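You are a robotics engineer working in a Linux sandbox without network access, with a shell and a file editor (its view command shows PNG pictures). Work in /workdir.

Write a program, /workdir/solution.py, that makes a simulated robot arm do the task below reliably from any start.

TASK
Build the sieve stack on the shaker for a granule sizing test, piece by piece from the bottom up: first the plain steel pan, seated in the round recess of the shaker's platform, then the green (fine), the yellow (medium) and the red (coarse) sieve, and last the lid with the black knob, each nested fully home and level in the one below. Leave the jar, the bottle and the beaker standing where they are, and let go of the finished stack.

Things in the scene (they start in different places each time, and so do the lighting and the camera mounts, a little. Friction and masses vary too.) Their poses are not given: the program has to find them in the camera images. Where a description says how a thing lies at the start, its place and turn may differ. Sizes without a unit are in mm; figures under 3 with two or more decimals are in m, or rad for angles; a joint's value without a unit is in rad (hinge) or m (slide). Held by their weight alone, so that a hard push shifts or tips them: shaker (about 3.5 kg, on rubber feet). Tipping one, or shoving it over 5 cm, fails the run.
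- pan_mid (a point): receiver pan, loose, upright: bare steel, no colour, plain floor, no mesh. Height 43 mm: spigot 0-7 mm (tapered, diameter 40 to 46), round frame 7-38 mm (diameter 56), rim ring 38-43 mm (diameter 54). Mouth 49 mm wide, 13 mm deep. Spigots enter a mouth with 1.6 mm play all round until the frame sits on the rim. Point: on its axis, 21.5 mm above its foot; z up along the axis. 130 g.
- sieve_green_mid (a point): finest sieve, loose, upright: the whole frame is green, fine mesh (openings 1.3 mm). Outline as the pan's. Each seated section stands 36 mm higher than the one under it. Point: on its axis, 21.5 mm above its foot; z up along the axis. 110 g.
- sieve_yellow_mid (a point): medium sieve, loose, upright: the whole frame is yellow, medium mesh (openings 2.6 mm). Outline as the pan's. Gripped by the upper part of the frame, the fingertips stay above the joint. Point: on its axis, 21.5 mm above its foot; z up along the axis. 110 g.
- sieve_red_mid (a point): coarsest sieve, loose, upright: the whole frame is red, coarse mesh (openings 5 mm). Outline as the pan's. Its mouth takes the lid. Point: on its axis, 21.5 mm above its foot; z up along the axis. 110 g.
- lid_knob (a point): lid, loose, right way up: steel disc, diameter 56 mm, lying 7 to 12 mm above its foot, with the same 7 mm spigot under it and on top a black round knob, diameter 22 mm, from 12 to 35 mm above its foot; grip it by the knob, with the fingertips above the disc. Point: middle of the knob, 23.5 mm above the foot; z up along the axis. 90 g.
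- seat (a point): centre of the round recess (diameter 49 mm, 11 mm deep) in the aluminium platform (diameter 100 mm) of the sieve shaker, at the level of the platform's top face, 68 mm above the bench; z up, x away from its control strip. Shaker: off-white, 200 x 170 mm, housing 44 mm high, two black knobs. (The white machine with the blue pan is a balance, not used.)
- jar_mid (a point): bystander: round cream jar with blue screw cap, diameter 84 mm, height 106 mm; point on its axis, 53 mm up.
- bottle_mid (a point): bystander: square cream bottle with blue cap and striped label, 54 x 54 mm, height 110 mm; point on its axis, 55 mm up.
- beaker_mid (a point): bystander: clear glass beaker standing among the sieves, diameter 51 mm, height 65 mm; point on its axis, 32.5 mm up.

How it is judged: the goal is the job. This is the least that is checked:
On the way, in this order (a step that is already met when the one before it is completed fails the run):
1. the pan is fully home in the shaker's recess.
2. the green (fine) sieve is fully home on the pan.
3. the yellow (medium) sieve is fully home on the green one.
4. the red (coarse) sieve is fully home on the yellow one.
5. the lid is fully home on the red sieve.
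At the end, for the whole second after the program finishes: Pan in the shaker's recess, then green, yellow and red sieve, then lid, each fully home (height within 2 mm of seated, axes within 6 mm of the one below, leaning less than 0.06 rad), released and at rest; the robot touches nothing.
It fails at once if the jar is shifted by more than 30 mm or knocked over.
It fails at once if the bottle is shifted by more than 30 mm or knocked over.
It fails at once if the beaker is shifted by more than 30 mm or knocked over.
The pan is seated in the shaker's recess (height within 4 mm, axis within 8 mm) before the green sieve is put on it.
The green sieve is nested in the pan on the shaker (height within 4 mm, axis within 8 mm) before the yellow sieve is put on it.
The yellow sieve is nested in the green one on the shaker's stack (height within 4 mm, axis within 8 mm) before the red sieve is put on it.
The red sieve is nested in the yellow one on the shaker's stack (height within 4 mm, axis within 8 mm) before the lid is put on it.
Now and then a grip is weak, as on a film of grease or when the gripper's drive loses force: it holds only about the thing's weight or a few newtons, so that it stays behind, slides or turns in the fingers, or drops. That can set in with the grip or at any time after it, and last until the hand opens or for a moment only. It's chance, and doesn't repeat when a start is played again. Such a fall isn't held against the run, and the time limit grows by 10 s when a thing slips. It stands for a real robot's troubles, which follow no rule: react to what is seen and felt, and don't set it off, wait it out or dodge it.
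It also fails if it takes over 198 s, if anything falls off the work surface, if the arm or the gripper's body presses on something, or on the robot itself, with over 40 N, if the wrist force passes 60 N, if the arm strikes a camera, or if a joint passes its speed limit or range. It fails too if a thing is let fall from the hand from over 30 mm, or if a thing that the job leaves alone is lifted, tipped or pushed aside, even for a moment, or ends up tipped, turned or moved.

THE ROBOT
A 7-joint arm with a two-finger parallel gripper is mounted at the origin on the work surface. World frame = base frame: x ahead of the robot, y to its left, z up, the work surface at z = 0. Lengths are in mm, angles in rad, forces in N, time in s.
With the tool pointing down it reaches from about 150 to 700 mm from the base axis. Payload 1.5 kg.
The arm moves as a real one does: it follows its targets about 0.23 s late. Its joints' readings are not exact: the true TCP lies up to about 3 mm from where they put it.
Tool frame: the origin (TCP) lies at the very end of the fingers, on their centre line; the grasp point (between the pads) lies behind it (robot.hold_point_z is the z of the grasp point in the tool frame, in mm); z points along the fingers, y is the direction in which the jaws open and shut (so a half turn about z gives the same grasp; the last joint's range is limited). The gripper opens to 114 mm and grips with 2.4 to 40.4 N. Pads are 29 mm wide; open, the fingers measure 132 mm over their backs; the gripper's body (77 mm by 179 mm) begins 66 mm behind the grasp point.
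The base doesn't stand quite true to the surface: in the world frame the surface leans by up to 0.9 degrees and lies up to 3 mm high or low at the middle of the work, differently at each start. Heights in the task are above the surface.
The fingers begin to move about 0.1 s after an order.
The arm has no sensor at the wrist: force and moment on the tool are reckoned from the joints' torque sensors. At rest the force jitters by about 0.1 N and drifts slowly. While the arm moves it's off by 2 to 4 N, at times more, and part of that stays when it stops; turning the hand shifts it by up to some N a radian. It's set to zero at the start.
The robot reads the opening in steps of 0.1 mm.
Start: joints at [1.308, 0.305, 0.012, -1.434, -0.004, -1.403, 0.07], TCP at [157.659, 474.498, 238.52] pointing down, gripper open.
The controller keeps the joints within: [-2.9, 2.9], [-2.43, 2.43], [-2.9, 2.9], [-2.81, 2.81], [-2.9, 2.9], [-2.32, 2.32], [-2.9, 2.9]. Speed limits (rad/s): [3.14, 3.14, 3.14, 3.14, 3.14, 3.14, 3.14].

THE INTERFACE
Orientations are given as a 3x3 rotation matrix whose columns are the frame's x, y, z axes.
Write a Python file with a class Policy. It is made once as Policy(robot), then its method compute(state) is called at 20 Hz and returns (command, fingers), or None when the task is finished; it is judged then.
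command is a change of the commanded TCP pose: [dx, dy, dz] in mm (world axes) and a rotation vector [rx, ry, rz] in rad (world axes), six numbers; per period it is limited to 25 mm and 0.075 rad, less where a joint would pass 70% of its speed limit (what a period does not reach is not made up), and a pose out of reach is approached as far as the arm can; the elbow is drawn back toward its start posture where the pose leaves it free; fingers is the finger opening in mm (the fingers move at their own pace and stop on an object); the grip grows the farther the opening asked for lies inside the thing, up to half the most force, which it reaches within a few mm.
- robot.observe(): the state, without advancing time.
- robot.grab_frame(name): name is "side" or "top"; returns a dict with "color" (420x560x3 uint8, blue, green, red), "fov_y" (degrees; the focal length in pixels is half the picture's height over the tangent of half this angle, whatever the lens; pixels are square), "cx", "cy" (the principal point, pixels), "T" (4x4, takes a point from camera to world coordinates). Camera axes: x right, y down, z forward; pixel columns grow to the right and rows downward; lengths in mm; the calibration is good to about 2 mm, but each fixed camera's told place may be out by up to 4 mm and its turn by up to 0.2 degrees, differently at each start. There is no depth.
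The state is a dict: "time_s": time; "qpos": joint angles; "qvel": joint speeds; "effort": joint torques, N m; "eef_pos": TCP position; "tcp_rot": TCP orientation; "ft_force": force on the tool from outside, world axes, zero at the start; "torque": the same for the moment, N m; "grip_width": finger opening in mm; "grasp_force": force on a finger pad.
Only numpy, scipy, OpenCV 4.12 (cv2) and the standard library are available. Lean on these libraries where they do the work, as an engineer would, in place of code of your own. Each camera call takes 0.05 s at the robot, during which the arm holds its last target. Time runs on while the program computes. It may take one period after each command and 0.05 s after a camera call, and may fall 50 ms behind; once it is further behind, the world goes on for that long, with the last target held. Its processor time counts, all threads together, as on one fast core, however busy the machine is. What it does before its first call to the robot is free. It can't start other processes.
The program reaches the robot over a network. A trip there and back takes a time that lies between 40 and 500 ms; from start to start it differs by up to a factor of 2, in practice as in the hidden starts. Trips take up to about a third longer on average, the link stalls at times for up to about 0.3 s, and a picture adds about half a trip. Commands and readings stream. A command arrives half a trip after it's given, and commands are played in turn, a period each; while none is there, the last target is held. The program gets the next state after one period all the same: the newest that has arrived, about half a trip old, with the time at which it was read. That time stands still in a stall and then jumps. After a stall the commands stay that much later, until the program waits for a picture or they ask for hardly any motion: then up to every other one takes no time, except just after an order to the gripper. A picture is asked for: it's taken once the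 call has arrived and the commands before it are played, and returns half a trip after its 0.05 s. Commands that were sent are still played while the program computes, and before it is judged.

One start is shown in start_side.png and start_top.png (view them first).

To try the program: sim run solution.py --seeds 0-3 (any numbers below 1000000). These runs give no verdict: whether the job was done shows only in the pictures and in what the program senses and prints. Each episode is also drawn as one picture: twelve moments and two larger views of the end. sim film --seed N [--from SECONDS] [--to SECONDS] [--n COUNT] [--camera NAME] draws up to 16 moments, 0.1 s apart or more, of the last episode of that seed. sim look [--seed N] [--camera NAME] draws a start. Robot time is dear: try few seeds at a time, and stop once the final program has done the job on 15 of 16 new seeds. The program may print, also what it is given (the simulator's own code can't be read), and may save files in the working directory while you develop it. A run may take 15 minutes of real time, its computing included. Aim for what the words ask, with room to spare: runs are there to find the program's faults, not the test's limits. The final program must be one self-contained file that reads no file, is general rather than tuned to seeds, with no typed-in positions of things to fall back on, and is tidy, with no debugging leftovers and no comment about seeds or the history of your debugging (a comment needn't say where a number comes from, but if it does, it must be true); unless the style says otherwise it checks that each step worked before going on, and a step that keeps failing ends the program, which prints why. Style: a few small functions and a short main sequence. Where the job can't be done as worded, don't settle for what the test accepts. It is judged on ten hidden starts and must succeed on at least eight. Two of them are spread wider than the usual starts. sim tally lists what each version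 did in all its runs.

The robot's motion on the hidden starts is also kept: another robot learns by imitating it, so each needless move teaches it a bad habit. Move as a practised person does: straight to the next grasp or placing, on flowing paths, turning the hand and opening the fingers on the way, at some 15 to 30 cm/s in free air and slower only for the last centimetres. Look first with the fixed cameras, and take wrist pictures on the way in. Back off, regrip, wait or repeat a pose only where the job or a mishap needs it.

View /workdir/start_side.png

View /workdir/start_top.png

```bash
cd /workdir; ls -la; sim --help; sim run --help; sim look --help; sim film --help; nproc; python3 -c "import cv2,scipy,numpy;print(cv2.__version__,scipy.__version__,numpy.__version__)"
```

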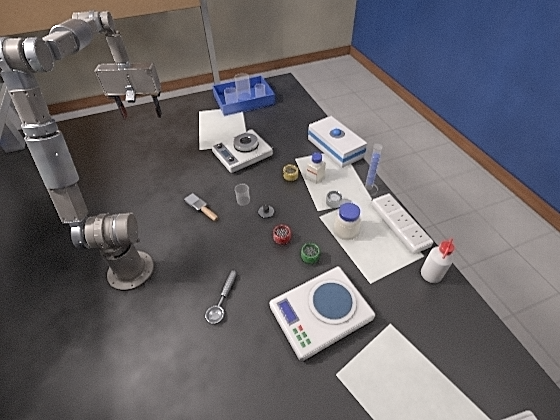

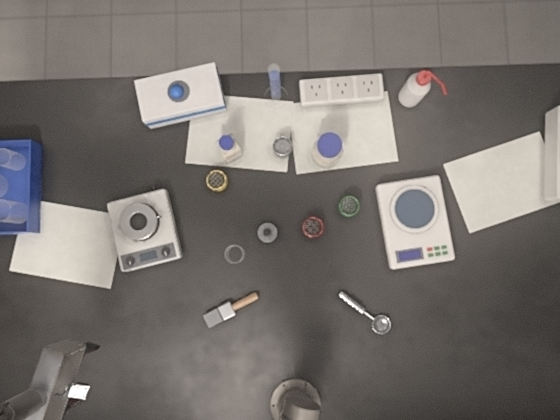

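```text
total 676
drwxr-xr-x  3 agent agent   4096 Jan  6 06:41 .
drwxr-xr-x 23 root  root    4096 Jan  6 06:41 ..
drwxr-xr-x  2 agent agent   4096 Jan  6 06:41 pics
-rw-r--r--  1 agent agent 378524 Jan  1  1970 start_side.png
-rw-r--r--  1 agent agent 298712 Jan  1  1970 start_top.png
usage: sim [-h] {run,look,film,tally} ...

positional arguments:
  {run,look,film,tally}

options:
  -h, --help            show this help message and exit
usage: sim run [-h] [--seeds SEEDS] [--film] program

positional arguments:
  program

options:
  -h, --help     show this help message and exit
  --seeds SEEDS
  --film
usage: sim look [-h] [--seed SEED] [--camera CAMERA]

options:
  -h, --help       show this help message and exit
  --seed SEED
  --camera CAMERA
usage: sim film [-h] [--seed SEED] [--from START] [--to STOP] [--n N]
                [--camera CAMERA]

options:
  -h, --help       show this help message and exit
  --seed SEED
  --from START
  --to STOP
  --n N
  --camera CAMERA
4
4.12.0 1.16.1 2.3.5
```

```bash
cd /workdir; ls pics; for s in 1 2 3; do sim look --seed $s; done; ls -la pics .; sim tally
```

```bash
cd /workdir; mkdir -p data; cat > probe.py <<'E'
import numpy as np, pickle, time, os
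class Policy:
    def __init__(s, robot):
        s.r=robot
        print([a for a in dir(robot) if not a.startswith('_')], robot.hold_point_z)
        st=robot.observe(); print(st)
        fr={n:[robot.grab_frame(n) for i in range(3)] for n in ('top','side')}
        for n in fr: print(n,{k:v for k,v in fr[n][0].items() if k!='color'})
        print(robot.observe()['time_s'])
        k=len(os.listdir('data'))
        pickle.dump((st,fr),open('data/p%d.pkl'%k,'wb'))
    def compute(s,state): return None
E
sim run probe.py --seeds 0-1; ls data
```

```text
picture: /workdir/pics/look_1.png
picture: /workdir/pics/look_2.png
picture: /workdir/pics/look_3.png
.:
total 676
drwxr-xr-x  3 agent agent   4096 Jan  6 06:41 .
drwxr-xr-x 23 root  root    4096 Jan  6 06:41 ..
drwxr-xr-x  2 agent agent   4096 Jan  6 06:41 pics
-rw-r--r--  1 agent agent 378524 Jan  1  1970 start_side.png
-rw-r--r--  1 agent agent 298712 Jan  1  1970 start_top.png

pics:
total 1100
drwxr-xr-x 2 agent agent   4096 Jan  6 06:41 .
drwxr-xr-x 3 agent agent   4096 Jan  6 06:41 ..
-rw-r--r-- 1 agent agent 363057 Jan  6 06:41 look_1.png
-rw-r--r-- 1 agent agent 380481 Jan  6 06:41 look_2.png
-rw-r--r-- 1 agent agent 371318 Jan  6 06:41 look_3.png
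no runs yet
```

```text
seed 0: ran (3.37 s)
  peaks (forces smoothed over 0.04 s; joint_speed as a share of its limit): {'wrist_N': 0.05, 'joint_speed': 0.0}
  printed:
    ['MotionError', 'grab_frame', 'hold_point_z', 'observe'] -11.5
    {'time_s': 0.0, 'qpos': array([ 1.30971900e+00,  3.04900290e-01,  1.45776416e-02, -1.43879241e+00,
            1.30482355e-03, -1.39995284e+00,  6.99988298e-02]), 'qvel': array([-2.05079976e-03, -1.31889643e-03, -1.39360447e-03,  3.05931533e-04,
            1.23449329e-05,  5.94039223e-03,  1.36632212e-03]), 'effort': array([ -0.07993227, -20.11438736,  -0.65661458,   8.30248902,
            -0.44851072,  -0.02388222,   0.04645637]), 'eef_pos': array([153.80886055, 474.76609099, 236.4573581 ]), 'tcp_rot': array([[ 3.12080291e-01,  9.50036882e-01, -5.98453949e-03],
           [ 9.50052663e-01, -3.12089101e-01, -5.75614585e-04],
           [-2.41456464e-03, -5.50598971e-03, -9.99981927e-01]]), 'ft_force': array([0., 0., 0.]), 'torque': array([-0.00200866, -0.00129928, -0.00302135]), 'grasp_force': 0.0, 'grip_width': 114.282}
    top {'fov_y': 51.279268779816896, 'cx': 283.0782453273773, 'cy': 208.88950993026538, 'T': array([[-5.91840792e-03, -9.93726846e-01,  1.11677789e-01,
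             4.11528575e+02],
           [-9.99962875e-01,  6.58069213e-03,  5.56263011e-03,
             1.86542639e+00],
           [-6.26265202e-03, -1.11640721e-01, -9.93728901e-01,
             1.24490891e+03],
           [ 0.00000000e+00,  0.00000000e+00,  0.00000000e+00,
             1.00000000e+00]])}
    side {'fov_y': 62.983483462759544, 'cx': 283.6403575906099, 'cy': 206.18488953434343, 'T': array([[ 9.38717852e-01, -2.51719539e-01,  2.35469889e-01,
             2.76926464e+02],
           [-3.44673341e-01, -6.91478903e-01,  6.34867872e-01,
            -7.13258875e+02],
           [ 3.01381296e-03, -6.77121998e-01, -7.35864605e-01,
             9.20192176e+02],
           [ 0.00000000e+00,  0.00000000e+00,  0.00000000e+00,
             1.00000000e+00]])}
    1.975
seed 1: ran (3.33 s)
  peaks (forces smoothed over 0.04 s; joint_speed as a share of its limit): {'wrist_N': 0.52, 'joint_speed': 0.01}
  printed:
    ['MotionError', 'grab_frame', 'hold_point_z', 'observe'] -11.5
    {'time_s': 0.0, 'qpos': array([ 1.31000835,  0.30491126,  0.01463794, -1.43393819,  0.00153086,
           -1.400454  ,  0.07083601]), 'qvel': array([-0.00232644, -0.00013029,  0.001869  ,  0.00169371, -0.00974067,
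            0.00199403,  0.0046466 ]), 'effort': array([ -0.33392263, -19.8163802 ,  -0.67130883,  10.65553886,
            -0.34379084,   0.02610024,   0.04527006]), 'eef_pos': array([153.99838948, 476.48195174, 238.221701  ]), 'tcp_rot': array([[ 0.31260016,  0.9498708 , -0.00515719],
           [ 0.94988291, -0.3125841 ,  0.00369201],
           [ 0.00189488, -0.00605285, -0.99997989]]), 'ft_force': array([0., 0., 0.]), 'torque': array([ 0.00298149, -0.00682152,  0.00201822]), 'grasp_force': 0.0, 'grip_width': 114.282}
    top {'fov_y': 51.279268779816896, 'cx': 283.0782453273773, 'cy': 208.88950993026538, 'T': array([[-2.01425211e-02, -9.93897954e-01,  1.08448774e-01,
             4.11901357e+02],
           [-9.99796754e-01,  2.01163654e-02, -1.33531062e-03,
             2.31180210e+01],
           [-8.54432680e-04, -1.08453629e-01, -9.94101142e-01,
             1.26646218e+03],
           [ 0.00000000e+00,  0.00000000e+00,  0.00000000e+00,
             1.00000000e+00]])}
    side {'fov_y': 62.983483462759544, 'cx': 283.6403575906099, 'cy': 206.18488953434343, 'T': array([[ 9.29302969e-01, -2.95068460e-01,  2.22104921e-01,
             2.87872257e+02],
           [-3.68120315e-01, -6.91662736e-01,  6.21361484e-01,
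            -6.90241919e+02],
           [-2.97224790e-02, -6.59194405e-01, -7.51384928e-01,
             9.41319915e+02],
           [ 0.00000000e+00,  0.00000000e+00,  0.00000000e+00,
             1.00000000e+00]])}
    1.9417
2 run
p0.pkl
p1.pkl
```

```bash
cd /workdir; for s in 4 5 6 7 8 9 10 11; do sim look --seed $s --camera top; cp pics/look_$s.png pics/top_$s.png 2>/dev/null; done; ls pics; python3 -c "
import cv2;print(cv2.imread('pics/look_1.png').shape)
import pickle,numpy as np
for k in (0,1):
  st,fr=pickle.load(open('data/p%d.pkl'%k,'rb'))
  for n in fr:
    im=fr[n][0]['color']; 
    print(np.std(fr[n][0]['color'].astype(float)-fr[n][1]['color'])/1.414)
    c=im[60:330,80:420] if n=='top' else im[80:320,150:450]
    cv2.imwrite('pics/z%d%s.png'%(k,n),cv2.resize(c,None,fx=4,fy=4,interpolation=cv2.INTER_CUBIC))
"
```

View /workdir/pics/z0top.png

View /workdir/pics/z0side.png

View /workdir/pics/z1top.png

View /workdir/pics/z1side.png

```text
picture: /workdir/pics/look_4.png
picture: /workdir/pics/look_5.png
picture: /workdir/pics/look_6.png
picture: /workdir/pics/look_7.png
picture: /workdir/pics/look_8.png
picture: /workdir/pics/look_9.png
picture: /workdir/pics/look_10.png
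picture: /workdir/pics/look_11.png
look_1.png
look_10.png
look_11.png
look_2.png
look_3.png
look_4.png
look_5.png
look_6.png
look_7.png
look_8.png
look_9.png
top_10.png
top_11.png
top_4.png
top_5.png
top_6.png
top_7.png
top_8.png
top_9.png
(420, 560, 3)
1.9865135537022076
3.235177267660985
2.048767608587658
3.41454556419701
```

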